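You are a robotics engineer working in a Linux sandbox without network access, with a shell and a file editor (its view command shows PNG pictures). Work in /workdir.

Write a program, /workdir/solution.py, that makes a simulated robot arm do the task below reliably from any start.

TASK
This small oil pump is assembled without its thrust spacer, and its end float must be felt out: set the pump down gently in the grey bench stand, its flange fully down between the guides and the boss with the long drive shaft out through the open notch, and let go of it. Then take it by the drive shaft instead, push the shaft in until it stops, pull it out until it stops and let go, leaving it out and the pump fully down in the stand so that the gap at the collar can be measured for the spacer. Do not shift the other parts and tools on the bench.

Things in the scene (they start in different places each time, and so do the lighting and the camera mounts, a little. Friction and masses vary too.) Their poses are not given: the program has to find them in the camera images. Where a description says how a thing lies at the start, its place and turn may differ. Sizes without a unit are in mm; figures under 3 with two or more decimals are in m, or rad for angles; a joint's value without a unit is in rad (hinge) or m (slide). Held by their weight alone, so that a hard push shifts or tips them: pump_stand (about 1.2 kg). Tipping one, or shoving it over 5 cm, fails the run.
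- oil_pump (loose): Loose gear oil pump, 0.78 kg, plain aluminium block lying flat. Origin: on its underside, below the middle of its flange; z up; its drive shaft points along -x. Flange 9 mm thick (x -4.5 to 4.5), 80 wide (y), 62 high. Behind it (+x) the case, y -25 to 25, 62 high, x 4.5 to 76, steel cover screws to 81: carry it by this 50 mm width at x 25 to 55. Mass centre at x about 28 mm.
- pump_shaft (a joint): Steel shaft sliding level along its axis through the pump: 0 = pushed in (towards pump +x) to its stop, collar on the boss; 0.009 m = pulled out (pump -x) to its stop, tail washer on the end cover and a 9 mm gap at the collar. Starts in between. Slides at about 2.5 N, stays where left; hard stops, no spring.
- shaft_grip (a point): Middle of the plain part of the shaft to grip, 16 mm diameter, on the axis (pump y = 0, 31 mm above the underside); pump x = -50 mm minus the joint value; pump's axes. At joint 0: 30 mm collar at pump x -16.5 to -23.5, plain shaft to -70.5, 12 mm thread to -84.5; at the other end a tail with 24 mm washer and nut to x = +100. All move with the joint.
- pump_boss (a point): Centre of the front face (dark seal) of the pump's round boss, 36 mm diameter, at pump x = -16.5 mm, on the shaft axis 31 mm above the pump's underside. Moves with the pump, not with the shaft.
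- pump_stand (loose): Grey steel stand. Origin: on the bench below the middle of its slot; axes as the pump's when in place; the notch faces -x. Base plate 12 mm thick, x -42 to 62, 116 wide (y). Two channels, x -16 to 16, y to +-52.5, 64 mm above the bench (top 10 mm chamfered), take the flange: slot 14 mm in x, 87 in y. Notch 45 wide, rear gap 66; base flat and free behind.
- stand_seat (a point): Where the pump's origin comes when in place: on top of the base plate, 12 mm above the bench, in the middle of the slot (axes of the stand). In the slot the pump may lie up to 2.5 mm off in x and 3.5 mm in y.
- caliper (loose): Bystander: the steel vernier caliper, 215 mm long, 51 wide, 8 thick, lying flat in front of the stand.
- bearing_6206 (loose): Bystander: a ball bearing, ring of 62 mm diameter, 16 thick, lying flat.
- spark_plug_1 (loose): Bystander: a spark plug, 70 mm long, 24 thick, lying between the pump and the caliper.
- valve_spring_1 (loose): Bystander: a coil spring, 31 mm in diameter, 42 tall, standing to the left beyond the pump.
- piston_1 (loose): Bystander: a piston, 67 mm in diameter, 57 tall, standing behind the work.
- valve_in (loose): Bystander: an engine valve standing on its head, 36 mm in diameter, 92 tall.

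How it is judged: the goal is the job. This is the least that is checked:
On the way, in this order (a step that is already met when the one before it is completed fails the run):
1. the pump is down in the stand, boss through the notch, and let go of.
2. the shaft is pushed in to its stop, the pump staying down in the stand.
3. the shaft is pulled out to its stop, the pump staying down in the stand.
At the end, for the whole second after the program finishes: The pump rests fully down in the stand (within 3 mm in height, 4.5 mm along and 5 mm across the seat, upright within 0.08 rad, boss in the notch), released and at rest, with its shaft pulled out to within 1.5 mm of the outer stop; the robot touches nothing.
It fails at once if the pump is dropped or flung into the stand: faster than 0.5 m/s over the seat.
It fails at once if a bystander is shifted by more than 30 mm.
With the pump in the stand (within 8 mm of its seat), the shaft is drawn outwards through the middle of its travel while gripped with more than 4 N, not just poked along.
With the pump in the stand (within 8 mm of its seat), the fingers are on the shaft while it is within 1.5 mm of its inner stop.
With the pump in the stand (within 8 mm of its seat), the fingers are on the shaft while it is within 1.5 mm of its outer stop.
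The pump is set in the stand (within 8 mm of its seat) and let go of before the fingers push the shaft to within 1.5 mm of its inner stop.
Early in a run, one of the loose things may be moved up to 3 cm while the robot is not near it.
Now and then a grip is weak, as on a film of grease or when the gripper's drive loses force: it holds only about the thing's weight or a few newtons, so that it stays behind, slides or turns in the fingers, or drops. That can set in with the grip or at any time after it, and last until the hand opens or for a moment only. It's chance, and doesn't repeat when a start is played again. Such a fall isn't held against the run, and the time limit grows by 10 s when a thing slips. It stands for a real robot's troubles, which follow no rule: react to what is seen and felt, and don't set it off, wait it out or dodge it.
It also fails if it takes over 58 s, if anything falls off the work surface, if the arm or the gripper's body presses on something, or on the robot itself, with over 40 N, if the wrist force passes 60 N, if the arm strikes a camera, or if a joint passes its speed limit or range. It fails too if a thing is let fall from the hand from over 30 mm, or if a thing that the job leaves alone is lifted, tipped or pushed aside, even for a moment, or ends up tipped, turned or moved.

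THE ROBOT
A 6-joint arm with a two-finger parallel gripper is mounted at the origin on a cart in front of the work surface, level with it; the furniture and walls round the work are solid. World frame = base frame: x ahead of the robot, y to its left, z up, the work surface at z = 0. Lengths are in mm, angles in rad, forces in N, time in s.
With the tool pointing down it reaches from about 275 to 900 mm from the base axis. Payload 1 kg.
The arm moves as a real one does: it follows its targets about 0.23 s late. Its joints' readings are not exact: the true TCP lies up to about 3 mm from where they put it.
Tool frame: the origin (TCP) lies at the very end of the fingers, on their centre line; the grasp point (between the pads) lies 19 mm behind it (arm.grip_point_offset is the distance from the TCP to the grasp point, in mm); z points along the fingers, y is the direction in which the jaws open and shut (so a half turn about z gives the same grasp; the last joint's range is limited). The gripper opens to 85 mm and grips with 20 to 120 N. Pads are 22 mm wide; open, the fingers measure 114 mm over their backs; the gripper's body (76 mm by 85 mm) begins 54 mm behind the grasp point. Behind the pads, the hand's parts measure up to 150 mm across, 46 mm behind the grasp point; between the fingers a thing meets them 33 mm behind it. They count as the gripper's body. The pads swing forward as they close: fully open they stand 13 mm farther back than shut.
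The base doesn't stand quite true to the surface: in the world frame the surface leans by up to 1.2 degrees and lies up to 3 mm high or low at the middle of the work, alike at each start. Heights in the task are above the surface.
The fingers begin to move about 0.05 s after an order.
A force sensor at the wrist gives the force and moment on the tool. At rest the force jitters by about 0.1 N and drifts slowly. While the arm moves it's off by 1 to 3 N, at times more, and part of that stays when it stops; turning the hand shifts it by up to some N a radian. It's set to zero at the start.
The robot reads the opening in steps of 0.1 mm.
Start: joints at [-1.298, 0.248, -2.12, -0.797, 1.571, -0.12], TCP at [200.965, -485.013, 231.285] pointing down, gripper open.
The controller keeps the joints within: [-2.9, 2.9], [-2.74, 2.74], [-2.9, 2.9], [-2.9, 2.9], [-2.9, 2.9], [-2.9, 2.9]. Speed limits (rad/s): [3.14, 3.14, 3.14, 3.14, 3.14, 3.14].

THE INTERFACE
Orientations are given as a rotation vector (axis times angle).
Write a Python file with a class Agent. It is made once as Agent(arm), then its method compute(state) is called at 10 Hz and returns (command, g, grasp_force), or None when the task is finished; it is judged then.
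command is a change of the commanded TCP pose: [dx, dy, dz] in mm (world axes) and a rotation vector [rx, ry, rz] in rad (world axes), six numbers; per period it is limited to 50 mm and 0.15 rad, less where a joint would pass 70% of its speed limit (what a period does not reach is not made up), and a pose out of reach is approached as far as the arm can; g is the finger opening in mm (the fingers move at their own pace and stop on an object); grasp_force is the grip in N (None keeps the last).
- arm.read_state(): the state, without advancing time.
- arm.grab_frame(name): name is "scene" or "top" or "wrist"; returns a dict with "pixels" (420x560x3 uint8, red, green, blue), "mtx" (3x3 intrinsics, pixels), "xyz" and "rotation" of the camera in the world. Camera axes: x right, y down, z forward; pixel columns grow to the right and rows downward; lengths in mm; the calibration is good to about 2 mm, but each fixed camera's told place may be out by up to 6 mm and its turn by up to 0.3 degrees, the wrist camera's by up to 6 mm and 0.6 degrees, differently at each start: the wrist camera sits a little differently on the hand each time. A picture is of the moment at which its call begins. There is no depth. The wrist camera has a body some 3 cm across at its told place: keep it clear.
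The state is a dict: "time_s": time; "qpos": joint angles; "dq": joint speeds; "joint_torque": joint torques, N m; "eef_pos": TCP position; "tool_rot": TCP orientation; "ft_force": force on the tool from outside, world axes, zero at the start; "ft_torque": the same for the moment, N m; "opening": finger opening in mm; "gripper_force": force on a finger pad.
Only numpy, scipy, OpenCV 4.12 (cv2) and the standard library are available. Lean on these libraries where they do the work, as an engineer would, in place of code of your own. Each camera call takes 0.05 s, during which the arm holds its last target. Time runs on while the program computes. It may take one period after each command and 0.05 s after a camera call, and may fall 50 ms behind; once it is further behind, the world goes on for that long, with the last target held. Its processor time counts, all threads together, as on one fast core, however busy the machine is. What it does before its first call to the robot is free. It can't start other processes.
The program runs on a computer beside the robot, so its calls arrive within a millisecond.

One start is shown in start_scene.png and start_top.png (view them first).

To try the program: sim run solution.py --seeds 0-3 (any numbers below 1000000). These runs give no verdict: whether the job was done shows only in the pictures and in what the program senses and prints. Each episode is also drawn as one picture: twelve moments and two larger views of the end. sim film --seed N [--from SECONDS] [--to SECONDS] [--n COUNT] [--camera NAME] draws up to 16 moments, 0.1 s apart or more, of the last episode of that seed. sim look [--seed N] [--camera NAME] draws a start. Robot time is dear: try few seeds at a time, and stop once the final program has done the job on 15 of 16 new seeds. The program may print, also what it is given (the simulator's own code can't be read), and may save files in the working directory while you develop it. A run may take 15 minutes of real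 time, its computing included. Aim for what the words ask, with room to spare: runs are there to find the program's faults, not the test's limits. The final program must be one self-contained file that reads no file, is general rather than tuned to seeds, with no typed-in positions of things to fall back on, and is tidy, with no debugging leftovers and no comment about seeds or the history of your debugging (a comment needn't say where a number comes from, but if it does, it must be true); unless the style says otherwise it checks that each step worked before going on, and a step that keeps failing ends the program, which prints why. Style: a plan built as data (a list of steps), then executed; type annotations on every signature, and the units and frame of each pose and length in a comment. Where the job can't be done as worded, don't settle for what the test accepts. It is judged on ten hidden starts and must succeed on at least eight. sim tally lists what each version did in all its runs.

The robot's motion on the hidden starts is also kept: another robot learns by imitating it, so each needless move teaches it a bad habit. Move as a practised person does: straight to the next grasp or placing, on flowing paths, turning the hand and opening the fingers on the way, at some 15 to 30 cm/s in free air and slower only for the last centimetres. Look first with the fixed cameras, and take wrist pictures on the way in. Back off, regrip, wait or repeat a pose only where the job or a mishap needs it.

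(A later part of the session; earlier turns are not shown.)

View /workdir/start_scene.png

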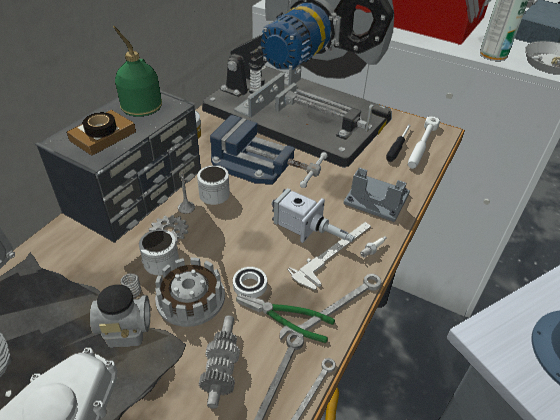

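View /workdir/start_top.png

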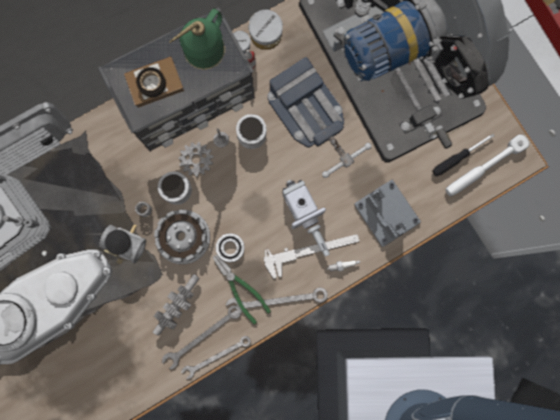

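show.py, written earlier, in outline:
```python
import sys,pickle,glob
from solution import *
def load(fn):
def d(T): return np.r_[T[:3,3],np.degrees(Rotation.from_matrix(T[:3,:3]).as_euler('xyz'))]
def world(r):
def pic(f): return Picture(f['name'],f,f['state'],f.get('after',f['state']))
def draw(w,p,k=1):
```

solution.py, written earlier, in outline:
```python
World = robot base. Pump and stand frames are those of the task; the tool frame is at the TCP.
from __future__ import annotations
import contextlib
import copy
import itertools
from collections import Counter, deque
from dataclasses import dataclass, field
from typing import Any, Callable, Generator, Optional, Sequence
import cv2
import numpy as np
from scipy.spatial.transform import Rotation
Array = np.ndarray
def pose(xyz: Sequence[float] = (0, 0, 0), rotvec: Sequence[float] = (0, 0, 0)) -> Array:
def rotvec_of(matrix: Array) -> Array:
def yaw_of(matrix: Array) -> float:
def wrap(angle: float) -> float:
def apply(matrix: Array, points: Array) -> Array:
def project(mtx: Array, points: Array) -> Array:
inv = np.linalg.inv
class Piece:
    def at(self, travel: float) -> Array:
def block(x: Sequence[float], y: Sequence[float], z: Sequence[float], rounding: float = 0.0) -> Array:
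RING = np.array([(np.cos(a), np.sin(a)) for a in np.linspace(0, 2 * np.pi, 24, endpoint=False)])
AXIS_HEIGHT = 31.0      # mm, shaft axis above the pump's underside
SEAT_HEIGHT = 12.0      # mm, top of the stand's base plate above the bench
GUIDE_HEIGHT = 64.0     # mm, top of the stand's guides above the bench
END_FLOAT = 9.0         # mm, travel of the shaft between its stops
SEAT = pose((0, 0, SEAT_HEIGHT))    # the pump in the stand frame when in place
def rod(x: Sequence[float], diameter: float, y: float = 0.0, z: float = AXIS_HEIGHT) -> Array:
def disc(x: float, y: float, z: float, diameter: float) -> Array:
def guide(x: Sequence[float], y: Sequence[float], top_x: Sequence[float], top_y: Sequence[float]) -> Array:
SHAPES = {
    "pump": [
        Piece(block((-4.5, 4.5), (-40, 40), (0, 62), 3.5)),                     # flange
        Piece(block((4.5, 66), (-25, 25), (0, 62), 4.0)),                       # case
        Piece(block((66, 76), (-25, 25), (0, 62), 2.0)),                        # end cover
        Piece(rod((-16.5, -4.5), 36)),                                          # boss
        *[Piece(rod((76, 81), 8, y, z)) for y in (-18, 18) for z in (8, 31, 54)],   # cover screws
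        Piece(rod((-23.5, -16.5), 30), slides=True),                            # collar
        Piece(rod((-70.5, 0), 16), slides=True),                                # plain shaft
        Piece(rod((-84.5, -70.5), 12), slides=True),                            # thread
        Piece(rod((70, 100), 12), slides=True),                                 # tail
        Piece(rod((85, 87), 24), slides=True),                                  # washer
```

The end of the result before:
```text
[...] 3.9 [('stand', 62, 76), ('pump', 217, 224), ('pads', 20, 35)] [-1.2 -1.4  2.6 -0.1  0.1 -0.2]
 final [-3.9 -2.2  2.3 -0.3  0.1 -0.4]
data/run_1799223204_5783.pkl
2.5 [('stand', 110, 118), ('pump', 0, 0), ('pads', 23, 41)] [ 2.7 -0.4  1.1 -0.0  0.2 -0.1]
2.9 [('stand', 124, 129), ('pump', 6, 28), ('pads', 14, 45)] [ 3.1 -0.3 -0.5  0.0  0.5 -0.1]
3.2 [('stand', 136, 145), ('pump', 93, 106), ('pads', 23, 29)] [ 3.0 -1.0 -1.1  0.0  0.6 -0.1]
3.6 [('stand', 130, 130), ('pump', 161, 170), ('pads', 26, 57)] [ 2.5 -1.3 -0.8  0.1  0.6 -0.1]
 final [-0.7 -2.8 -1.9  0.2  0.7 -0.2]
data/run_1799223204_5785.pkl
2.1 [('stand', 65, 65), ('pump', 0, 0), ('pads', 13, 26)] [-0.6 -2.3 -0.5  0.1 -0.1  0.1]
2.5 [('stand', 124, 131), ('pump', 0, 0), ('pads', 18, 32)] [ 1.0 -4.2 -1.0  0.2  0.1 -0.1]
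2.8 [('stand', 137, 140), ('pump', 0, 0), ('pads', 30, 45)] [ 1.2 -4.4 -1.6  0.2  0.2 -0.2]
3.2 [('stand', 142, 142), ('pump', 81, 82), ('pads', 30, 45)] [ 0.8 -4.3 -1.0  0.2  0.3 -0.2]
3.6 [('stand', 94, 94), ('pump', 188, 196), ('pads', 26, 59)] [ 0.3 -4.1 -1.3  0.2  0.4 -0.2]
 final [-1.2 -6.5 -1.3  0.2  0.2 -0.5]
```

```bash
cd /workdir && cat > /tmp/pad2.py <<'E'
import sys; sys.path.insert(0,'/workdir')
from show import *
ims=[]
for fn in sorted(glob.glob('data/run_*'))[-4:]:
    L=load(fn); print(fn,'final',d(L[-1]['poses']['wrist']))
    R=[r for r in L if any(f[0]=='pads' for f in r['fits'])]
    for r in R[-3:]:
        w=world(r);p=pic(r['F'][0])
        n,f=w.fitted(p,'pads',(20,10,5,3));print('  ',f,d(n.poses['wrist']))
        w2=copy.deepcopy(w);w2.poses['wrist']=L[-1]['poses']['wrist']
        n2,f=w2.fitted(p,'pads',(10,5,3));print('     from final',f,d(n2.poses['wrist']))
    im=cv2.resize(p.rgb[...,::-1].astype('u1'),None,fx=1.5,fy=1.5)
    for ww,c in((w,(0,0,255)),(w2,(0,255,0))):
        e=ww.outline(p,'pads')
        for q in e.pixels: cv2.circle(im,tuple(np.round((q+.5)*1.5-.5).astype(int)),1,c,-1)
    ims.append(im)
sheet(ims,2)
E
python /tmp/pad2.py
```

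View /tmp/a.png

```text
data/run_1799223204_5781.pkl final [-3.0 -3.3  0.5  0.1 -0.1 -0.5]
   Fit(count=16, due=60, marks=0) [ 0.3 -4.4  1.8  0.0 -0.0 -0.1]
     from final Fit(count=15, due=64, marks=0) [-3.4 -3.0  0.9  0.1 -0.1 -0.6]
   Fit(count=26, due=76, marks=0) [-3.2 -2.9 -0.1  0.1  0.1 -0.4]
     from final Fit(count=27, due=78, marks=0) [-3.5 -2.9  0.6  0.1 -0.1 -0.6]
   Fit(count=16, due=68, marks=0) [-3.1 -1.5  0.6  0.1  0.1 -0.4]
     from final Fit(count=23, due=67, marks=0) [-3.1 -2.3  2.3  0.1 -0.0 -0.6]
data/run_1799223204_5782.pkl final [-3.9 -2.2  2.3 -0.3  0.1 -0.4]
   Fit(count=13, due=39, marks=0) [-2.7 -2.9  2.3 -0.1  0.1 -0.1]
     from final Fit(count=14, due=45, marks=0) [-3.9 -2.4  2.5 -0.2  0.1 -0.4]
   Fit(count=32, due=65, marks=0) [-3.8 -2.2  3.1 -0.2  0.1 -0.2]
     from final Fit(count=32, due=68, marks=0) [-4.0 -2.6  3.2 -0.2  0.1 -0.4]
   Fit(count=20, due=35, marks=0) [-1.5 -4.2  1.5 -0.3 -0.0 -0.4]
     from final Fit(count=9, due=36, marks=0) [-3.5 -3.6  2.7 -0.3  0.1 -0.5]
data/run_1799223204_5783.pkl final [-0.7 -2.8 -1.9  0.2  0.7 -0.2]
   Fit(count=14, due=45, marks=0) [ 0.6 -4.4 -0.9 -0.2  0.5 -0.2]
     from final Fit(count=13, due=43, marks=0) [-0.3 -3.5 -1.3  0.2  0.7 -0.2]
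   Fit(count=23, due=29, marks=0) [-0.4 -3.9 -1.6 -0.2  0.6 -0.3]
     from final Fit(count=23, due=30, marks=0) [-0.6 -3.1 -1.7  0.2  0.7 -0.2]
   Fit(count=26, due=57, marks=0) [-1.0 -3.2 -0.7 -0.1  0.7 -0.3]
     from final Fit(count=25, due=55, marks=0) [-1.1 -2.7 -0.9  0.2  0.7 -0.3]
data/run_1799223204_5785.pkl final [-1.2 -6.5 -1.3  0.2  0.2 -0.5]
   Fit(count=30, due=45, marks=0) [-0.6 -6.3 -1.9  0.1  0.3 -0.3]
     from final Fit(count=32, due=47, marks=0) [-1.0 -6.5 -1.3  0.2  0.2 -0.5]
   Fit(count=30, due=45, marks=0) [-1.0 -6.3 -1.5  0.1  0.3 -0.3]
     from final Fit(count=29, due=43, marks=0) [-1.1 -6.3 -1.3  0.2  0.2 -0.5]
   Fit(count=26, due=59, marks=0) [-1.6 -5.7 -1.1  0.2  0.4 -0.3]
     from final Fit(count=27, due=59, marks=0) [-1.5 -5.9 -0.8  0.2  0.3 -0.5]
```

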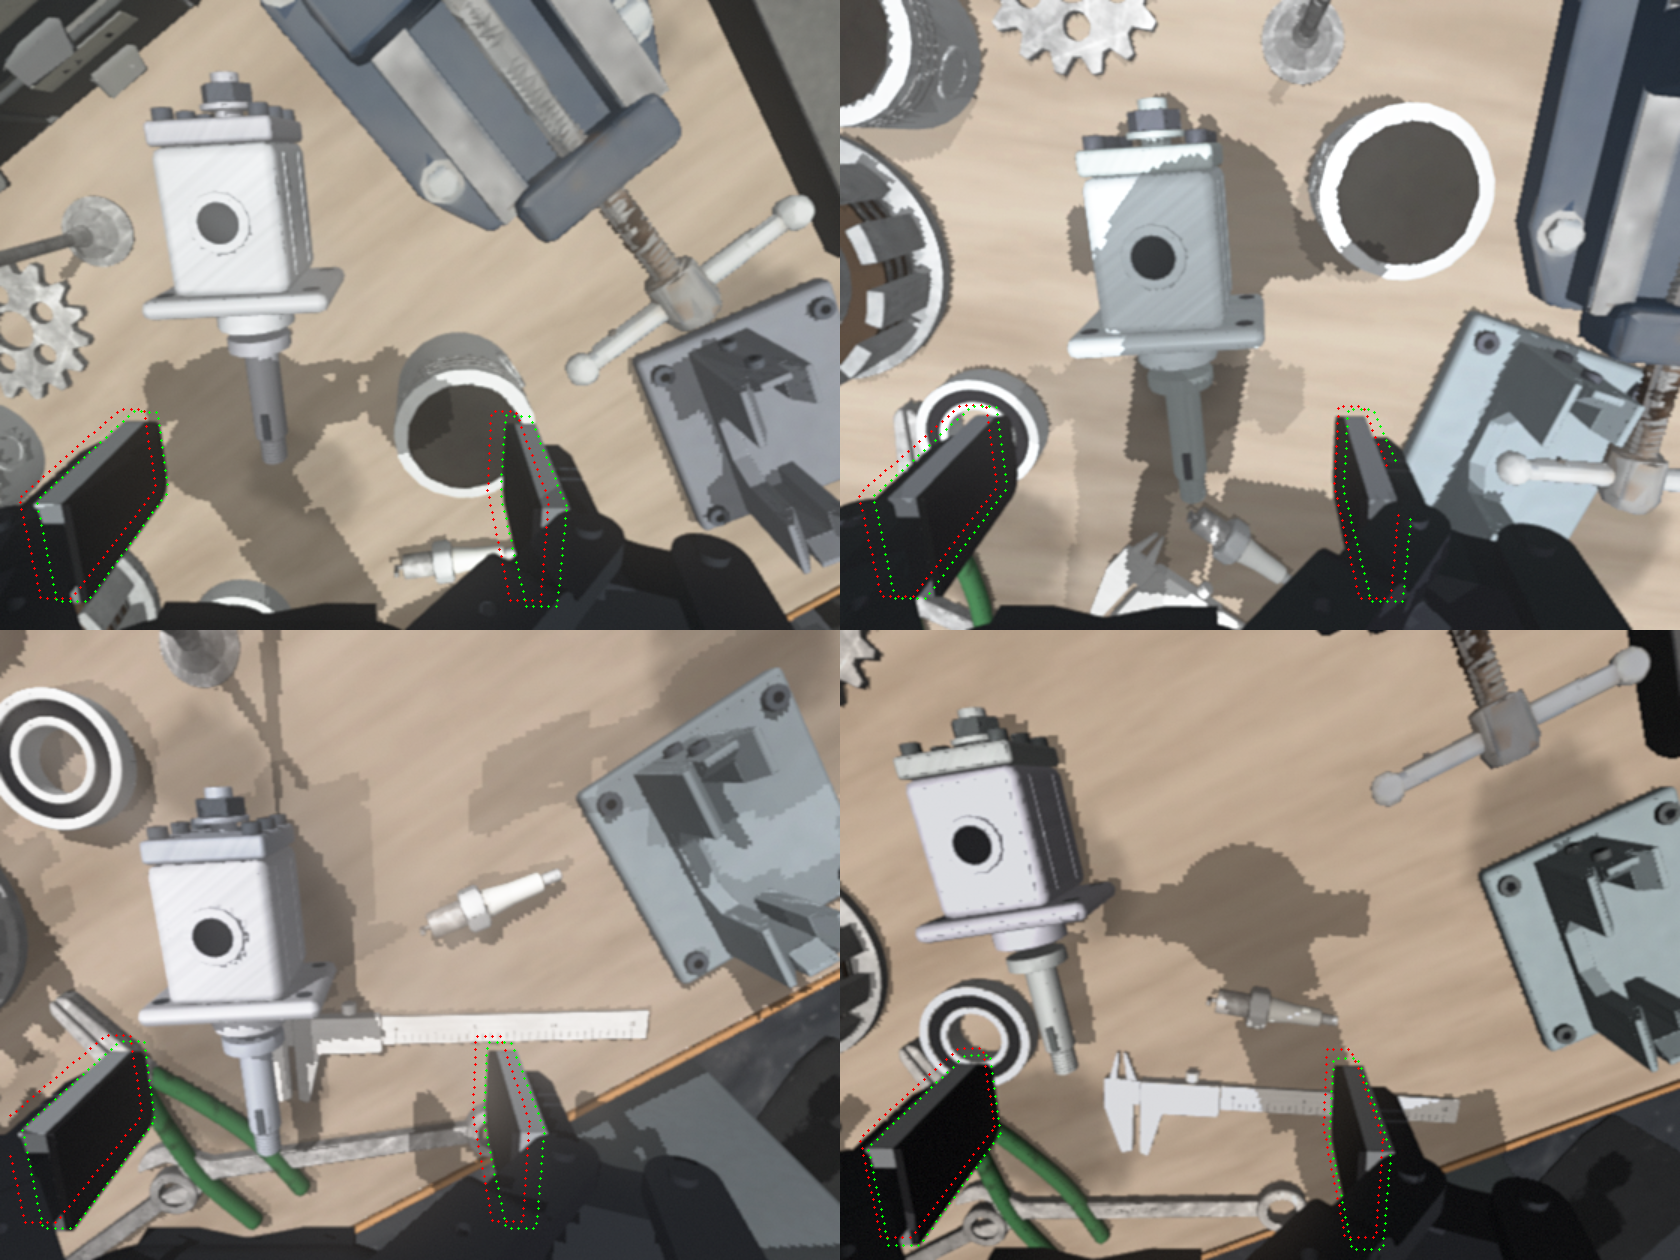

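```bash
cd /workdir && cat > /tmp/pad3.py <<'E'
import sys; sys.path.insert(0,'/workdir')
from show import *
import solution as S
from scipy.optimize import minimize
D=[]
for fn in sorted(glob.glob('data/run_*'))[-16:]:
    try: L=load(fn)
    except Exception as e: continue
    if 'delay' not in L[-1]: continue
    R=[r for r in L if r['F'] and r['F'][0]['name']=='wrist' and r['F'][0]['state']['opening']>84.5 and r['s']['time_s']>2.4]
    for r in R[:5]:
        w=world(r);w.poses['wrist']=L[-1]['poses']['wrist'];w.cov=L[-1]['cov'].copy() if L[-1]['cov'].shape==w.cov.shape else w.cov
        D.append((w,pic(r['F'][0])))
    print(fn,len(R),d(L[-1]['poses']['wrist']))
def setp(x0,x1,yi,yo,tip):
    S.SHAPES['pads']=[Piece(block((x0,x1),(s*yi,s*yo),(-52,tip))) for s in(-1,1)]
def score(q):
    setp(*q);t=0;n=0
    for w,p in D:
        e=w.outline(p,'pads')
        if e is None: continue
        o,f,du=find_edges(p,e,10);t+=np.exp(-(o[f]/2.5)**2).sum();n+=f.sum()
    return -t/n
q=[-11.2,11.2,42.7,48.7,-14.5];print(score(q))
r=minimize(score,q,method='Nelder-Mead',options=dict(initial_simplex=np.vstack([q,q+np.eye(5)*-1.2]),maxfev=250));print(r.x,r.fun)
setp(*r.x);ims=[]
for w,p in D[::max(1,len(D)//8)][:8]:
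    im=cv2.resize(p.rgb[...,::-1].astype('u1'),None,fx=2,fy=2);e=w.outline(p,'pads')
    for q in e.pixels: cv2.circle(im,tuple(np.round((q+.5)*2-.5).astype(int)),1,(0,255,0),-1)
    ims.append(im[480:,:900])
sheet(ims,2)
E
python /tmp/pad3.py
```

View /tmp/a.png

```text
data/run_1799221677_2360.pkl 8 [-4.2 -1.9  2.6 -0.2  0.1 -0.4]
data/run_1799221677_2361.pkl 5 [-1.3  1.0 -3.8  0.1  0.3 -0.0]
data/run_1799221677_2362.pkl 7 [-1.1  0.4  3.3 -0.2  0.2 -0.7]
data/run_1799222705_5414.pkl 6 [-0.2  0.8  5.6 -0.0  0.2 -0.7]
data/run_1799222705_5415.pkl 9 [-1.9 -5.1 -0.7  0.1  0.1 -0.6]
data/run_1799222705_5416.pkl 6 [-2.0 -0.9  1.7  0.1  0.6 -0.2]
data/run_1799222705_5418.pkl 7 [-2.1 -2.3  2.4  0.5  0.4 -0.1]
data/run_1799222888_5551.pkl 6 [ 1.4 -2.0  1.4  0.2  0.1  0.1]
data/run_1799222888_5552.pkl 8 [-3.4 -0.9  1.7 -0.0  0.3 -0.4]
data/run_1799222951_5601.pkl 9 [ 0.8 -2.0  2.0  0.3  0.2 -0.6]
data/run_1799222951_5602.pkl 11 [ 2.0 -3.7 -2.0  0.2  0.5 -0.2]
data/run_1799223023_5653.pkl 6 [-1.5 -0.2  5.0  0.2  0.6 -0.4]
data/run_1799223204_5781.pkl 6 [-3.0 -3.3  0.5  0.1 -0.1 -0.5]
data/run_1799223204_5782.pkl 5 [-3.9 -2.2  2.3 -0.3  0.1 -0.4]
data/run_1799223204_5783.pkl 7 [-0.7 -2.8 -1.9  0.2  0.7 -0.2]
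data/run_1799223204_5785.pkl 5 [-1.2 -6.5 -1.3  0.2  0.2 -0.5]
-0.5521278274220248
[-11.4  11.1  42.8  48.9 -15.0] -0.5640748631298732
```

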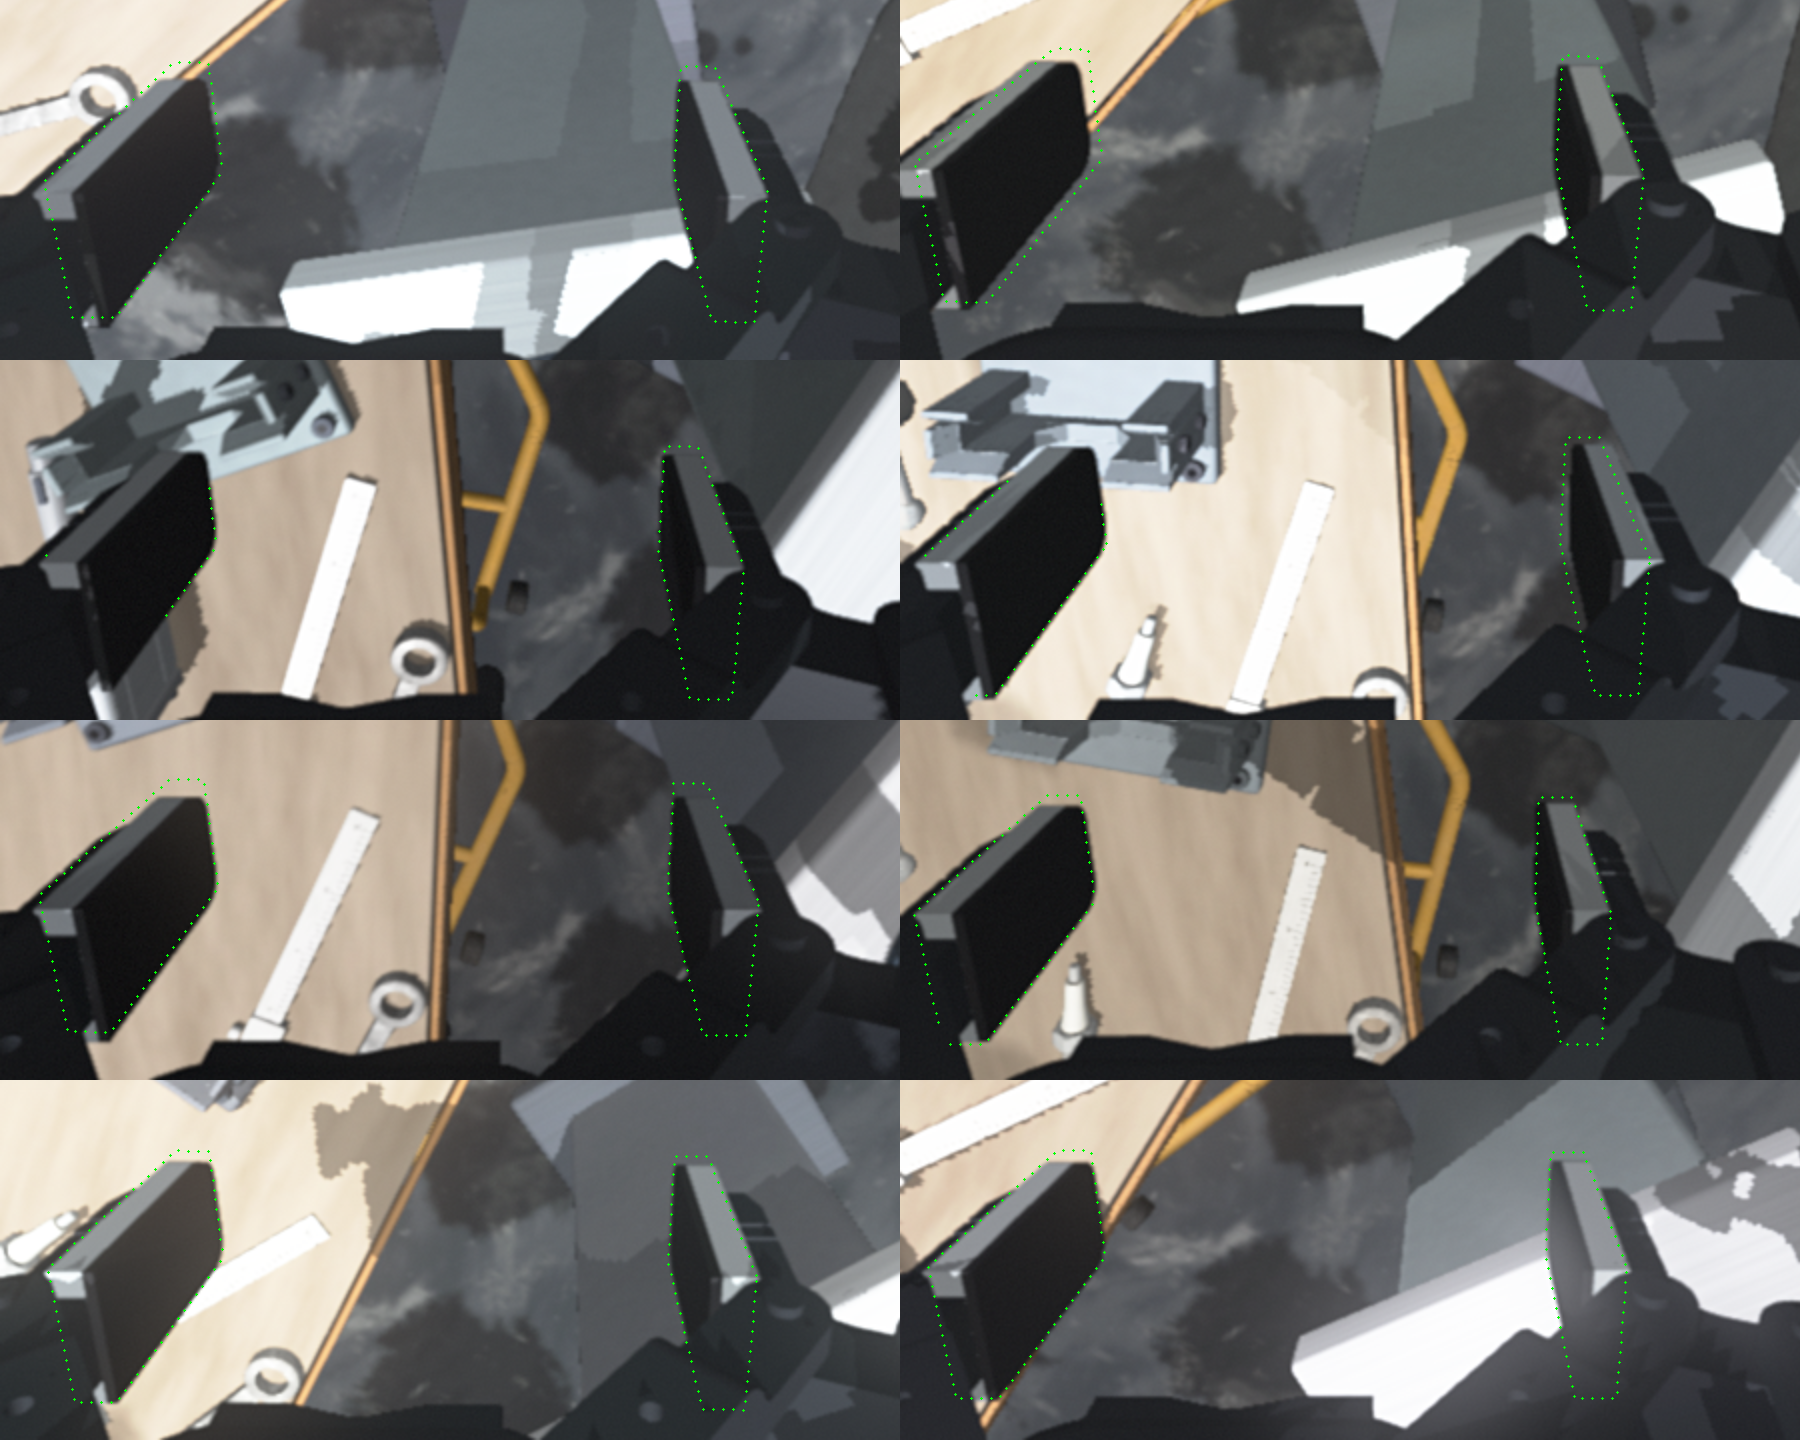

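```bash
cd /workdir && python - <<'E'
s=open('/tmp/pad3.py').read()
s=s.replace('''def setp(x0,x1,yi,yo,tip):
    S.SHAPES['pads']=[Piece(block((x0,x1),(s*yi,s*yo),(-52,tip))) for s in(-1,1)]''','''def setp(hw,yi,yo,tip,a,b):
    S.SHAPES['pads']=[Piece(np.vstack([block((-hw,hw),(s*yi,s*yo),(-52,tip-b)),block((-hw+a,hw-a),(s*yi,s*yo),(-52,tip))])) for s in(-1,1)]''')
s=s.replace("q=[-11.2,11.2,42.7,48.7,-14.5]","q=[11.2,42.7,48.9,-14.5,3,3]").replace("np.eye(5)","np.eye(6)").replace("print(r.x,r.fun)","print(list(np.round(r.x,2)),r.fun)")
s+='''
for fn in sorted(glob.glob('data/run_*'))[-8:]:
    L=load(fn); print(fn,'final',d(L[-1]['poses']['wrist']))
    R=[r for r in L if r['F'] and r['F'][0]['name']=='wrist' and r['F'][0]['state']['opening']>84.5 and 2<r['s']['time_s']<4.5]
    for r in R:
        w=world(r);w.poses['wrist']=np.eye(4);w.forget(w.SLOTS['wrist'],[3.5]*3+[.006]*3);p=pic(r['F'][0])
        n,f=w.fitted(p,'pads',(20,10,5,3));print('  ',f,d(n.poses['wrist']))
'''
open('/tmp/pad3.py','w').write(s)
E
python /tmp/pad3.py | tail -n +17
```

```text
-0.590919543077566
[np.float64(11.26), np.float64(42.57), np.float64(49.31), np.float64(-15.47), np.float64(2.57), np.float64(4.01)] -0.6452672138157294
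data/run_1799222888_5552.pkl final [-3.4 -0.9  1.7 -0.0  0.3 -0.4]
   Fit(count=26, due=42, marks=0) [-2.8 -0.8  3.8  0.1 -0.0  0.1]
   Fit(count=31, due=51, marks=0) [-2.3 -1.3  2.9  0.1 -0.0  0.1]
   Fit(count=20, due=36, marks=0) [-1.1 -2.5  0.4  0.1 -0.0  0.0]
   Fit(count=9, due=30, marks=0) [-0.5 -1.2  1.5  0.0 -0.0  0.0]
   Fit(count=21, due=38, marks=0) [-1.7 -1.5  2.2  0.0 -0.0  0.1]
data/run_1799222951_5601.pkl final [ 0.8 -2.0  2.0  0.3  0.2 -0.6]
   Fit(count=36, due=39, marks=0) [ 2.2 -2.3  1.2  0.1  0.0 -0.0]
   Fit(count=34, due=34, marks=0) [ 1.2 -1.4  3.1  0.1  0.0  0.0]
   Fit(count=28, due=32, marks=0) [ 2.5 -2.6  0.1  0.1  0.0 -0.0]
   Fit(count=34, due=43, marks=0) [ 1.6 -1.9  2.1  0.1 -0.0 -0.1]
   Fit(count=55, due=65, marks=0) [ 1.7 -2.3  2.4  0.1 -0.0 -0.2]
data/run_1799222951_5602.pkl final [ 2.0 -3.7 -2.0  0.2  0.5 -0.2]
   Fit(count=16, due=16, marks=0) [ 1.1 -1.9  1.6  0.0  0.1  0.0]
   Fit(count=41, due=51, marks=0) [ 1.8 -2.5  0.6  0.1  0.1  0.0]
   Fit(count=45, due=52, marks=0) [ 3.2 -3.4 -2.0  0.1  0.1  0.1]
   Fit(count=15, due=29, marks=0) [ 0.7 -2.2  3.0  0.1  0.0 -0.0]
   Fit(count=57, due=65, marks=0) [ 3.2 -3.4 -2.0  0.1  0.1  0.1]
data/run_1799223023_5653.pkl final [-1.5 -0.2  5.0  0.2  0.6 -0.4]
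   Fit(count=10, due=24, marks=0) [ 2.1 -0.8  1.5  0.0  0.0 -0.0]
   Fit(count=19, due=24, marks=0) [ 2.1 -0.0  1.3  0.0  0.1 -0.0]
   Fit(count=29, due=34, marks=0) [ 1.4 -0.7  2.4  0.0  0.1  0.0]
   Fit(count=46, due=53, marks=0) [ 0.3 -0.1  5.5  0.0  0.0 -0.0]
   Fit(count=42, due=47, marks=0) [ 0.2 -0.1  5.2  0.0  0.0 -0.0]
data/run_1799223204_5781.pkl final [-3.0 -3.3  0.5  0.1 -0.1 -0.5]
   Fit(count=15, due=51, marks=0) [-2.8 -2.9 -0.1  0.1 -0.1  0.0]
   Fit(count=3, due=42, marks=0) [ 1.7 -2.0  1.2  0.1  0.1  0.0]
   Fit(count=17, due=40, marks=0) [-1.9 -2.5  0.9  0.1 -0.0  0.1]
   Fit(count=21, due=63, marks=0) [-2.1 -2.6  1.8  0.1 -0.1 -0.1]
   Fit(count=21, due=75, marks=0) [-2.4 -2.8  0.7  0.1 -0.1 -0.1]
   Fit(count=20, due=63, marks=0) [-2.1 -2.4  1.7  0.1 -0.0  0.0]
data/run_1799223204_5782.pkl final [-3.9 -2.2  2.3 -0.3  0.1 -0.4]
   Fit(count=13, due=19, marks=0) [-0.3 -2.2  0.2  0.1 -0.0  0.0]
   Fit(count=12, due=18, marks=0) [-0.3 -2.3  0.2  0.1 -0.0  0.0]
   Fit(count=16, due=25, marks=0) [-0.3 -2.3  0.3  0.0  0.0  0.0]
   Fit(count=21, due=39, marks=0) [-2.6 -1.9  2.5  0.1 -0.1 -0.1]
   Fit(count=34, due=64, marks=0) [-3.0 -1.7  3.4  0.1 -0.1 -0.1]
data/run_1799223204_5783.pkl final [-0.7 -2.8 -1.9  0.2  0.7 -0.2]
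   Fit(count=18, due=28, marks=0) [ 0.2 -1.7  0.9  0.1  0.0  0.0]
   Fit(count=22, due=39, marks=0) [-0.2 -1.7  1.8  0.1  0.0  0.0]
   Fit(count=10, due=41, marks=0) [ 0.7 -2.8  1.0  0.1  0.0  0.0]
   Fit(count=25, due=31, marks=0) [-0.6 -1.4  2.4  0.0  0.0  0.0]
   Fit(count=36, due=69, marks=0) [-1.9 -0.4  3.5  0.0  0.0  0.0]
data/run_1799223204_5785.pkl final [-1.2 -6.5 -1.3  0.2  0.2 -0.5]
   Fit(count=16, due=25, marks=0) [-0.9 -4.6  1.2  0.1 -0.0  0.1]
   Fit(count=20, due=32, marks=0) [-1.5 -4.2  1.8  0.1 -0.0  0.1]
   Fit(count=35, due=47, marks=0) [-1.6 -4.2  2.0  0.1 -0.0  0.1]
   Fit(count=31, due=45, marks=0) [-1.6 -4.2  2.1  0.1 -0.0  0.1]
   Fit(count=34, due=56, marks=0) [-0.6 -4.9  0.3  0.1 -0.0  0.0]
```

```bash
cd /workdir && python - <<'E'
s=open('/tmp/pad3.py').read()
s=s.replace("def setp(hw,yi,yo,tip,a,b):","def setp(hw,yi,tip,a,b):\n    yo=yi").replace("(-52,tip))])) for","(-52,tip))]),mark=True) for")
s=s.replace("q=[11.2,42.7,48.9,-14.5,3,3]","q=[11.2,42.7,-14.5,3,3]").replace("np.eye(6)","np.eye(5)")
open('/tmp/pad4.py','w').write(s)
E
python /tmp/pad4.py | tail -n +17
```

View /tmp/a.png

```text
-0.6161806336659914
[np.float64(11.73), np.float64(43.0), np.float64(-14.39), np.float64(2.19), np.float64(2.69)] -0.6919247233746911
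data/run_1799222888_5552.pkl final [-3.4 -0.9  1.7 -0.0  0.3 -0.4]
   Fit(count=154, due=188, marks=154) [-2.6 -1.4  1.8  0.0  0.1  0.1]
   Fit(count=153, due=188, marks=153) [-2.6 -1.5  1.8 -0.0  0.1  0.0]
   Fit(count=153, due=187, marks=153) [-2.8 -1.4  1.9 -0.0  0.1  0.1]
   Fit(count=153, due=187, marks=153) [-2.6 -1.4  1.9  0.0  0.0  0.0]
   Fit(count=149, due=185, marks=149) [-2.9 -1.3  1.9  0.0  0.2  0.0]
data/run_1799222951_5601.pkl final [ 0.8 -2.0  2.0  0.3  0.2 -0.6]
   Fit(count=149, due=186, marks=149) [ 1.6 -2.4  1.1  0.1  0.1 -0.2]
   Fit(count=150, due=187, marks=150) [ 1.5 -2.3  1.2  0.1  0.2 -0.2]
   Fit(count=153, due=185, marks=153) [ 1.2 -2.2  1.3  0.1  0.2 -0.1]
   Fit(count=158, due=184, marks=158) [ 1.2 -2.2  1.3  0.1  0.3 -0.1]
   Fit(count=161, due=184, marks=161) [ 1.1 -2.2  1.3  0.1  0.3 -0.1]
data/run_1799222951_5602.pkl final [ 2.0 -3.7 -2.0  0.2  0.5 -0.2]
   Fit(count=133, due=180, marks=133) [ 2.3 -3.5 -2.6  0.1  0.4 -0.0]
   Fit(count=134, due=178, marks=134) [ 2.0 -3.5 -2.5  0.1  0.4 -0.0]
   Fit(count=146, due=181, marks=146) [ 2.1 -3.5 -2.6  0.0  0.4  0.0]
   Fit(count=129, due=180, marks=129) [ 2.0 -3.5 -2.5  0.0  0.4 -0.0]
   Fit(count=130, due=181, marks=130) [ 2.0 -3.5 -2.4  0.1  0.4 -0.0]
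data/run_1799223023_5653.pkl final [-1.5 -0.2  5.0  0.2  0.6 -0.4]
   Fit(count=165, due=195, marks=165) [-0.1 -0.1  4.5  0.0  0.2  0.1]
   Fit(count=161, due=192, marks=161) [-0.2 -0.2  4.5  0.0  0.3  0.0]
   Fit(count=162, due=191, marks=162) [-0.3 -0.2  4.5  0.0  0.3 -0.0]
   Fit(count=164, due=193, marks=164) [-0.2 -0.2  4.5  0.0  0.2 -0.1]
   Fit(count=163, due=193, marks=163) [-0.2 -0.2  4.6  0.0  0.2 -0.0]
data/run_1799223204_5781.pkl final [-3.0 -3.3  0.5  0.1 -0.1 -0.5]
   Fit(count=93, due=128, marks=93) [-2.1  0.5  0.9 -0.0 -0.2 -0.2]
   Fit(count=84, due=120, marks=84) [-2.2 -0.2  0.8  0.0 -0.2 -0.1]
   Fit(count=79, due=115, marks=79) [-2.2  0.6  1.0 -0.0 -0.2 -0.2]
   Fit(count=158, due=183, marks=158) [-3.1 -2.3  0.5  0.1  0.0  0.0]
   Fit(count=88, due=121, marks=88) [-1.9  0.8  0.9 -0.0 -0.3 -0.2]
   Fit(count=93, due=129, marks=93) [-1.9  0.7  0.9 -0.0 -0.3 -0.2]
data/run_1799223204_5782.pkl final [-3.9 -2.2  2.3 -0.3  0.1 -0.4]
   Fit(count=158, due=178, marks=158) [-3.6 -1.5  2.9  0.0  0.1  0.1]
   Fit(count=144, due=177, marks=144) [-3.3 -1.5  2.8  0.1  0.1  0.1]
   Fit(count=157, due=176, marks=157) [-3.4 -1.5  2.9  0.1  0.1  0.1]
   Fit(count=137, due=176, marks=137) [-3.4 -1.5  2.9  0.1  0.1  0.1]
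   Fit(count=130, due=178, marks=130) [-3.2 -1.7  2.9  0.0  0.0  0.0]
data/run_1799223204_5783.pkl final [-0.7 -2.8 -1.9  0.2  0.7 -0.2]
   Fit(count=111, due=147, marks=111) [ 0.4 -2.7 -1.0  0.0  0.2  0.1]
   Fit(count=114, due=165, marks=114) [ 0.0 -2.7  0.3  0.0  0.2 -0.0]
   Fit(count=113, due=164, marks=113) [ 0.1 -2.9  0.2  0.0  0.2 -0.1]
   Fit(count=116, due=162, marks=116) [-0.1 -2.7  0.1  0.0  0.2 -0.1]
   Fit(count=118, due=164, marks=118) [-0.1 -2.8  0.6  0.0  0.2 -0.1]
data/run_1799223204_5785.pkl final [-1.2 -6.5 -1.3  0.2  0.2 -0.5]
   Fit(count=93, due=141, marks=93) [ 0.1 -2.0 -0.6  0.0 -0.1 -0.2]
   Fit(count=91, due=125, marks=91) [ 0.0 -2.1 -0.6  0.0 -0.1 -0.1]
   Fit(count=92, due=127, marks=92) [ 0.1 -2.0 -0.6  0.0 -0.1 -0.1]
   Fit(count=92, due=137, marks=92) [ 0.2 -2.0 -0.5  0.0 -0.1 -0.1]
   Fit(count=93, due=141, marks=93) [ 0.1 -2.1 -0.5  0.0 -0.1 -0.1]
```

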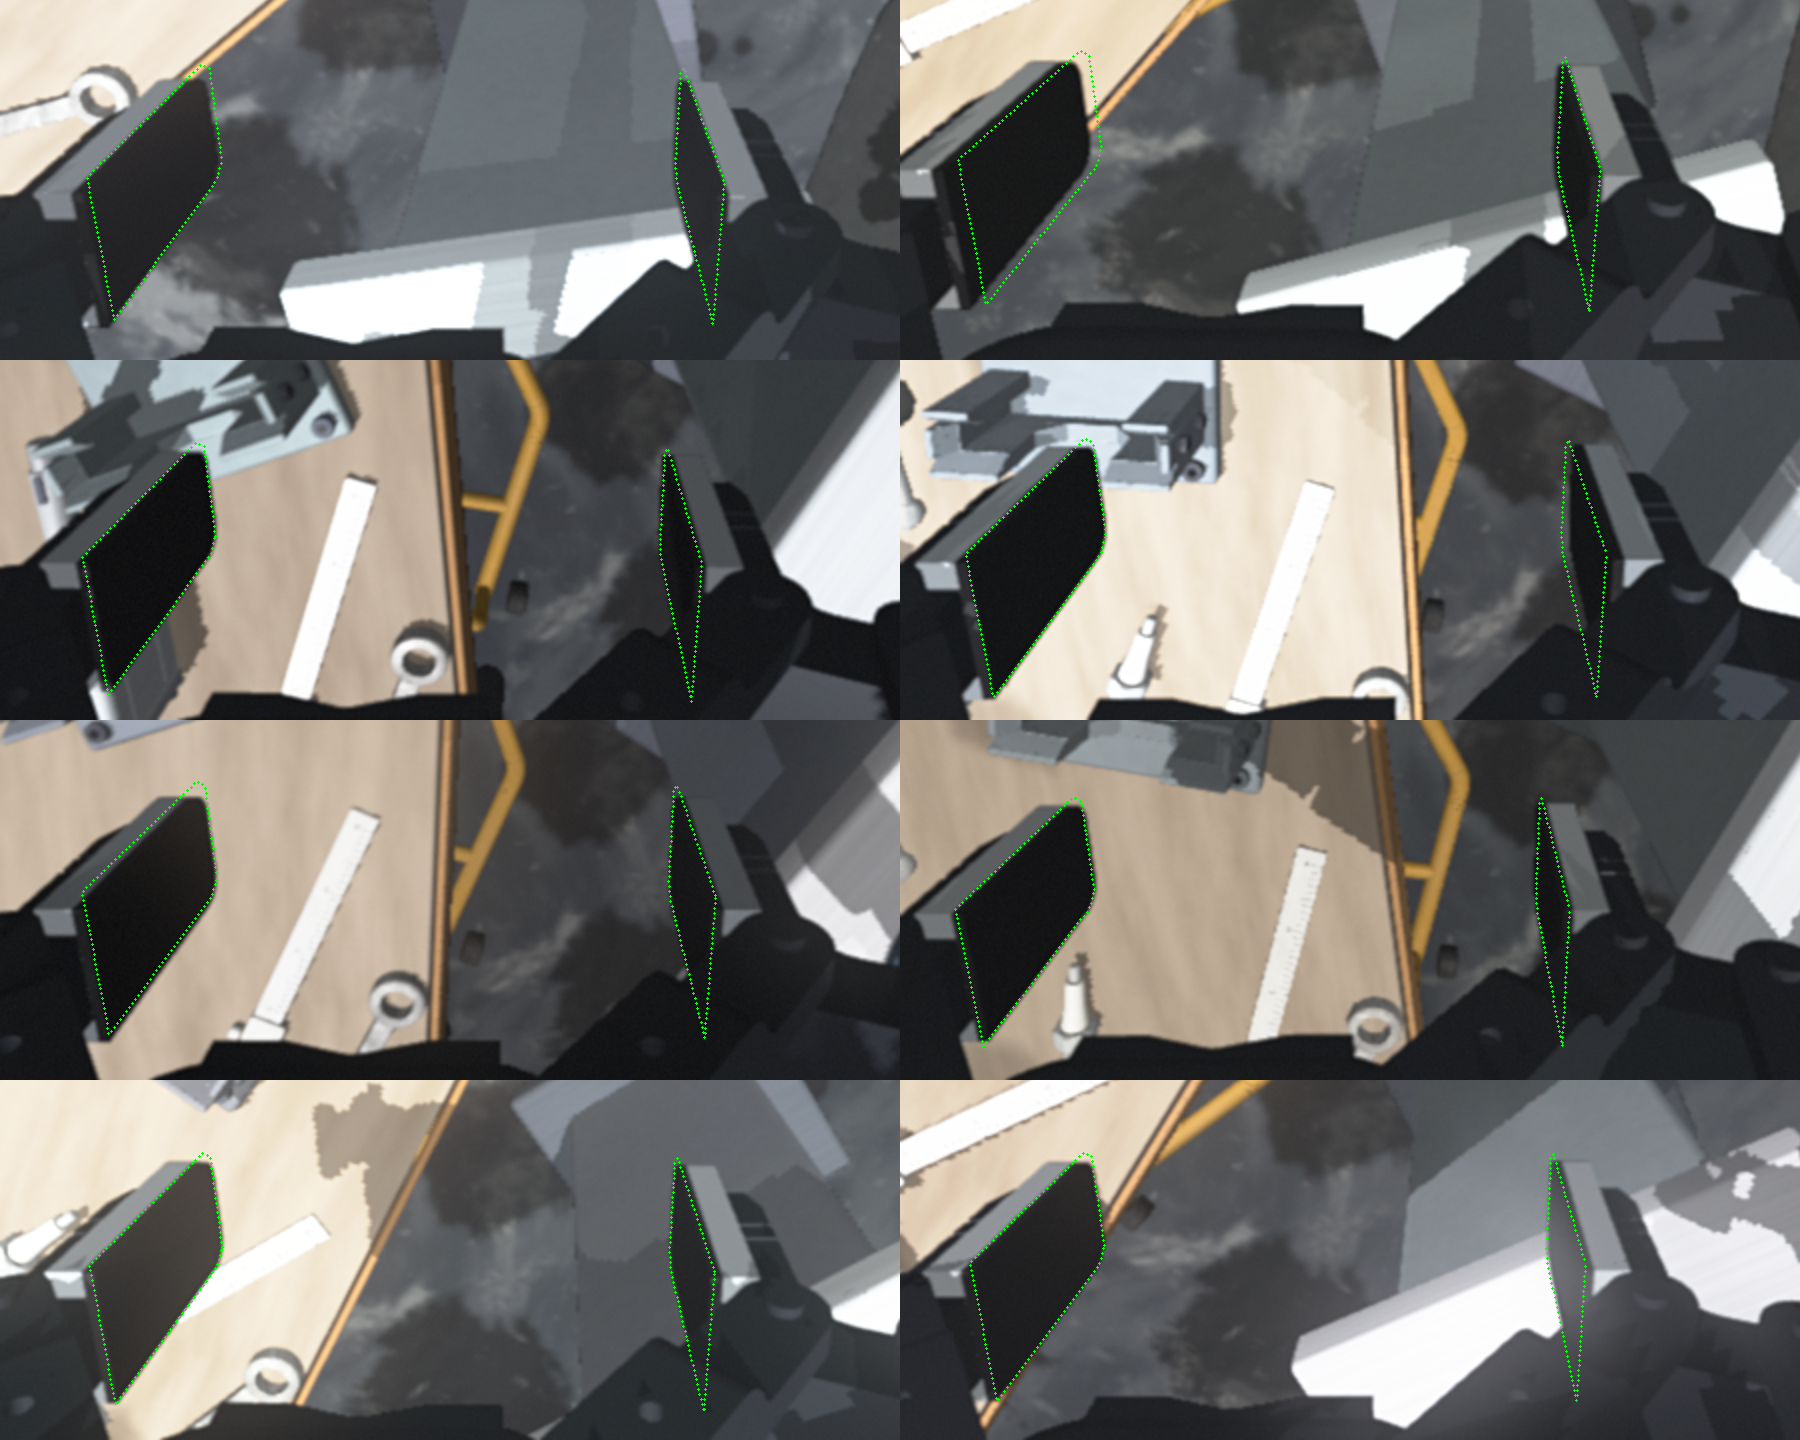

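```bash
cd /workdir && cat > /tmp/pad5.py <<'E'
import sys,time; sys.path.insert(0,'/workdir')
from show import *
import solution as S
S.SHAPES['pads']=[Piece(np.vstack([block((-11.7,11.7),(s*43,s*43),(-52,-17.1)),block((-9.5,9.5),(s*43,s*43),(-52,-14.4))]),mark=True) for s in(-1,1)]
for fn in sorted(glob.glob('data/run_*'))[-16:]:
    L=load(fn); print(fn,'final',d(L[-1]['poses']['wrist']))
    R=[r for r in L if r['F'] and r['F'][0]['name']=='wrist' and r['F'][0]['state']['opening']>84.5 and r['s']['time_s']<4.5]
    for r in [R[0],R[1],R[3],R[-2]]:
        p=pic(r['F'][0]);T=[];t=time.process_time()
        for o in [(0,0),(3,3),(3,-3),(-3,3),(-3,-3)]:
            w=World();w.poses['wrist']=pose((*o,0));w.poses['pump']=w.poses['stand']=pose((500,200,0))
            T.append(w.fitted(p,'pads',(20,10,5,3)))
        n,f=max(T,key=lambda t:t[1].count);print('  %.1f'%r['s']['time_s'],[t[1].count for t in T],f.due,d(n.poses['wrist']),'%.0f ms'%(1e3*(time.process_time()-t)))
E
python /tmp/pad5.py
```

```text
data/run_1799221677_2360.pkl final [-4.2 -1.9  2.6 -0.2  0.1 -0.4]
  0.4 [123, 49, 35, 139, 138] 163 [-3.8 -1.2  2.7  0.1  0.3  0.1] 41 ms
  0.7 [129, 48, 73, 146, 142] 164 [-3.7 -1.2  2.5  0.1  0.2  0.1] 41 ms
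  1.4 [135, 61, 127, 147, 146] 164 [-3.7 -1.3  2.6  0.1  0.2  0.1] 41 ms
  3.2 [149, 77, 133, 150, 147] 173 [-3.7 -1.3  2.9  0.1  0.2  0.1] 40 ms
data/run_1799221677_2361.pkl final [-1.3  1.0 -3.8  0.1  0.3 -0.0]
  0.4 [153, 95, 141, 144, 141] 174 [-1.1  1.2 -3.2 -0.0  0.3  0.1] 41 ms
  0.7 [150, 96, 141, 138, 138] 174 [-1.1  1.2 -3.2 -0.0  0.2  0.1] 39 ms
  1.4 [135, 133, 134, 133, 133] 165 [-1.2  1.2 -3.1 -0.0  0.2  0.1] 40 ms
  3.2 [139, 85, 138, 150, 145] 171 [-1.4  1.4 -3.2  0.0  0.3  0.1] 41 ms
data/run_1799221677_2362.pkl final [-1.1  0.4  3.3 -0.2  0.2 -0.7]
  0.4 [150, 151, 150, 103, 151] 186 [ 0.7  1.7  4.9  0.1  0.1 -0.1] 39 ms
  0.7 [152, 151, 150, 105, 51] 187 [ 0.2  1.7  5.0  0.0  0.2 -0.1] 39 ms
  1.4 [151, 151, 152, 156, 92] 186 [ 0.2  1.9  5.0  0.1  0.2 -0.1] 39 ms
  3.2 [154, 156, 155, 94, 34] 189 [ 0.8  1.6  4.9  0.1  0.0 -0.2] 41 ms
data/run_1799222705_5414.pkl final [-0.2  0.8  5.6 -0.0  0.2 -0.7]
  0.4 [150, 151, 150, 102, 108] 186 [ 0.7  1.7  4.9  0.1  0.1 -0.1] 40 ms
  0.8 [159, 150, 150, 103, 51] 186 [ 0.2  1.7  5.1  0.0  0.2 -0.1] 38 ms
  1.4 [151, 153, 152, 160, 87] 187 [ 0.2  1.9  5.0  0.1  0.2 -0.1] 41 ms
  3.2 [154, 153, 153, 92, 34] 190 [ 0.4  1.6  5.0  0.0  0.2 -0.2] 38 ms
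data/run_1799222705_5415.pkl final [-1.9 -5.1 -0.7  0.1  0.1 -0.6]
  0.4 [155, 43, 153, 151, 153] 180 [-1.6 -4.2 -1.3  0.1  0.2  0.0] 41 ms
  0.8 [151, 56, 144, 157, 159] 179 [-1.7 -4.4 -1.4  0.1  0.2  0.0] 42 ms
  1.4 [149, 64, 74, 163, 163] 180 [-1.7 -4.1 -1.6  0.2  0.2  0.0] 42 ms
  2.9 [89, 68, 81, 89, 154] 183 [-1.8 -4.4 -1.4  0.1  0.2 -0.1] 39 ms
data/run_1799222705_5416.pkl final [-2.0 -0.9  1.7  0.1  0.6 -0.2]
  0.4 [119, 57, 126, 124, 113] 167 [ 0.1 -1.9  4.4 -0.0 -0.1  0.1] 42 ms
  0.8 [117, 123, 126, 132, 118] 162 [-1.3 -1.0  3.4  0.1  0.3  0.1] 41 ms
  1.5 [118, 67, 119, 119, 119] 168 [-0.1 -1.9  4.3 -0.0 -0.1  0.1] 43 ms
  3.2 [141, 78, 137, 155, 143] 175 [-1.5 -0.9  3.3  0.1  0.4  0.1] 43 ms
data/run_1799222705_5418.pkl final [-2.1 -2.3  2.4  0.5  0.4 -0.1]
  0.4 [164, 72, 163, 162, 156] 193 [-2.1 -2.2  4.5  0.1  0.1  0.2] 44 ms
  0.7 [162, 77, 164, 155, 154] 194 [-1.7 -2.4  4.4  0.0 -0.0  0.2] 44 ms
  1.4 [160, 87, 161, 160, 159] 194 [-1.8 -2.3  4.4  0.0  0.0  0.2] 42 ms
  3.2 [165, 115, 125, 128, 154] 197 [-2.4 -2.2  4.6  0.1  0.2  0.1] 45 ms
data/run_1799222888_5551.pkl final [ 1.4 -2.0  1.4  0.2  0.1  0.1]
  0.4 [153, 133, 144, 99, 140] 172 [ 0.6 -1.4  2.1  0.1  0.3  0.1] 42 ms
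  0.7 [147, 133, 135, 106, 134] 173 [ 0.6 -1.4  2.2  0.1  0.2  0.0] 40 ms
  1.4 [141, 136, 134, 99, 137] 177 [ 0.7 -1.4  2.3  0.1  0.2  0.0] 40 ms
  3.2 [155, 88, 139, 97, 140] 185 [ 0.5 -1.3  2.2  0.1  0.3  0.0] 42 ms
data/run_1799222888_5552.pkl final [-3.4 -0.9  1.7 -0.0  0.3 -0.4]
  0.4 [151, 65, 64, 153, 154] 185 [-3.1 -1.4  2.1 -0.0  0.2  0.1] 39 ms
  0.8 [150, 68, 150, 155, 155] 185 [-3.1 -1.1  2.0  0.1  0.2  0.1] 39 ms
  1.4 [145, 83, 146, 155, 162] 180 [-3.1 -1.4  2.2 -0.0  0.2  0.1] 38 ms
  3.2 [153, 36, 107, 153, 157] 186 [-3.1 -1.4  2.2 -0.0  0.1  0.0] 42 ms
data/run_1799222951_5601.pkl final [ 0.8 -2.0  2.0  0.3  0.2 -0.6]
  0.4 [159, 146, 144, 96, 151] 183 [ 1.2 -2.1  1.4  0.1  0.2 -0.0] 42 ms
  0.7 [162, 150, 150, 94, 156] 185 [ 1.2 -2.1  1.4  0.1  0.2 -0.0] 39 ms
  1.4 [146, 146, 148, 105, 157] 185 [ 1.1 -2.2  1.6  0.1  0.2 -0.1] 41 ms
  3.2 [154, 97, 149, 37, 163] 184 [ 0.8 -2.2  1.4  0.0  0.4 -0.1] 41 ms
data/run_1799222951_5602.pkl final [ 2.0 -3.7 -2.0  0.2  0.5 -0.2]
  0.4 [124, 132, 120, 44, 57] 177 [ 3.2 -3.5 -3.3  0.1  0.2  0.2] 39 ms
  0.7 [124, 76, 119, 47, 60] 177 [ 2.2 -3.4 -2.4  0.0  0.4  0.0] 40 ms
  1.4 [133, 95, 133, 50, 40] 181 [ 2.1 -3.4 -2.5  0.1  0.4 -0.0] 39 ms
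  3.2 [128, 93, 145, 50, 66] 180 [ 2.3 -3.7 -2.5 -0.0  0.3 -0.0] 39 ms
data/run_1799223023_5653.pkl final [-1.5 -0.2  5.0  0.2  0.6 -0.4]
  0.4 [156, 160, 159, 159, 155] 189 [ 0.1 -0.0  4.5  0.1  0.1  0.1] 38 ms
  0.7 [157, 161, 161, 158, 156] 189 [ 0.1 -0.0  4.5  0.1  0.2  0.1] 40 ms
  1.4 [158, 161, 161, 156, 156] 187 [ 0.1 -0.1  4.5  0.1  0.1  0.0] 39 ms
  3.1 [164, 112, 164, 164, 162] 193 [-0.2 -0.2  4.5  0.0  0.2 -0.0] 41 ms
data/run_1799223204_5781.pkl final [-3.0 -3.3  0.5  0.1 -0.1 -0.5]
  0.4 [162, 52, 66, 156, 156] 178 [-3.0 -2.3  0.5  0.1  0.0  0.0] 38 ms
  0.7 [149, 44, 102, 157, 157] 179 [-3.3 -2.1  0.4  0.2  0.1  0.1] 38 ms
  1.4 [159, 73, 152, 158, 158] 180 [-3.1 -2.3  0.5  0.1  0.0  0.0] 38 ms
  3.6 [88, 83, 84, 154, 153] 178 [-3.3 -2.1  0.5  0.2  0.1  0.0] 38 ms
data/run_1799223204_5782.pkl final [-3.9 -2.2  2.3 -0.3  0.1 -0.4]
  0.4 [130, 51, 35, 139, 137] 164 [-3.9 -1.2  2.7  0.1  0.3  0.1] 41 ms
  0.7 [128, 49, 72, 146, 144] 163 [-3.7 -1.2  2.6  0.1  0.2  0.1] 38 ms
  1.4 [132, 68, 116, 145, 146] 170 [-3.7 -1.6  2.8  0.0  0.2  0.1] 36 ms
  3.2 [140, 78, 133, 146, 144] 170 [-3.7 -1.3  2.8  0.1  0.2  0.1] 38 ms
data/run_1799223204_5783.pkl final [-0.7 -2.8 -1.9  0.2  0.7 -0.2]
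  0.4 [132, 73, 133, 121, 120] 174 [ 0.9 -2.9 -1.3 -0.0  0.1  0.1] 39 ms
  0.8 [126, 68, 133, 123, 121] 174 [ 0.9 -2.9 -1.3 -0.0  0.1  0.1] 37 ms
  1.4 [112, 64, 96, 111, 110] 160 [-0.2 -2.5 -0.3  0.0  0.3  0.0] 39 ms
  3.2 [115, 57, 114, 95, 117] 159 [ 0.0 -3.2  1.6 -0.0  0.1 -0.1] 38 ms
data/run_1799223204_5785.pkl final [-1.2 -6.5 -1.3  0.2  0.2 -0.5]
  0.4 [149, 60, 92, 152, 155] 184 [-1.1 -5.4 -1.0  0.1  0.2  0.0] 39 ms
  0.7 [148, 41, 89, 153, 155] 187 [-1.1 -5.4 -1.0  0.1  0.2  0.0] 40 ms
  1.4 [153, 69, 79, 151, 151] 183 [-0.1 -5.6 -1.6  0.1 -0.0 -0.0] 39 ms
  3.2 [96, 69, 96, 95, 150] 188 [-0.8 -5.5 -1.2  0.1  0.2 -0.0] 43 ms
```

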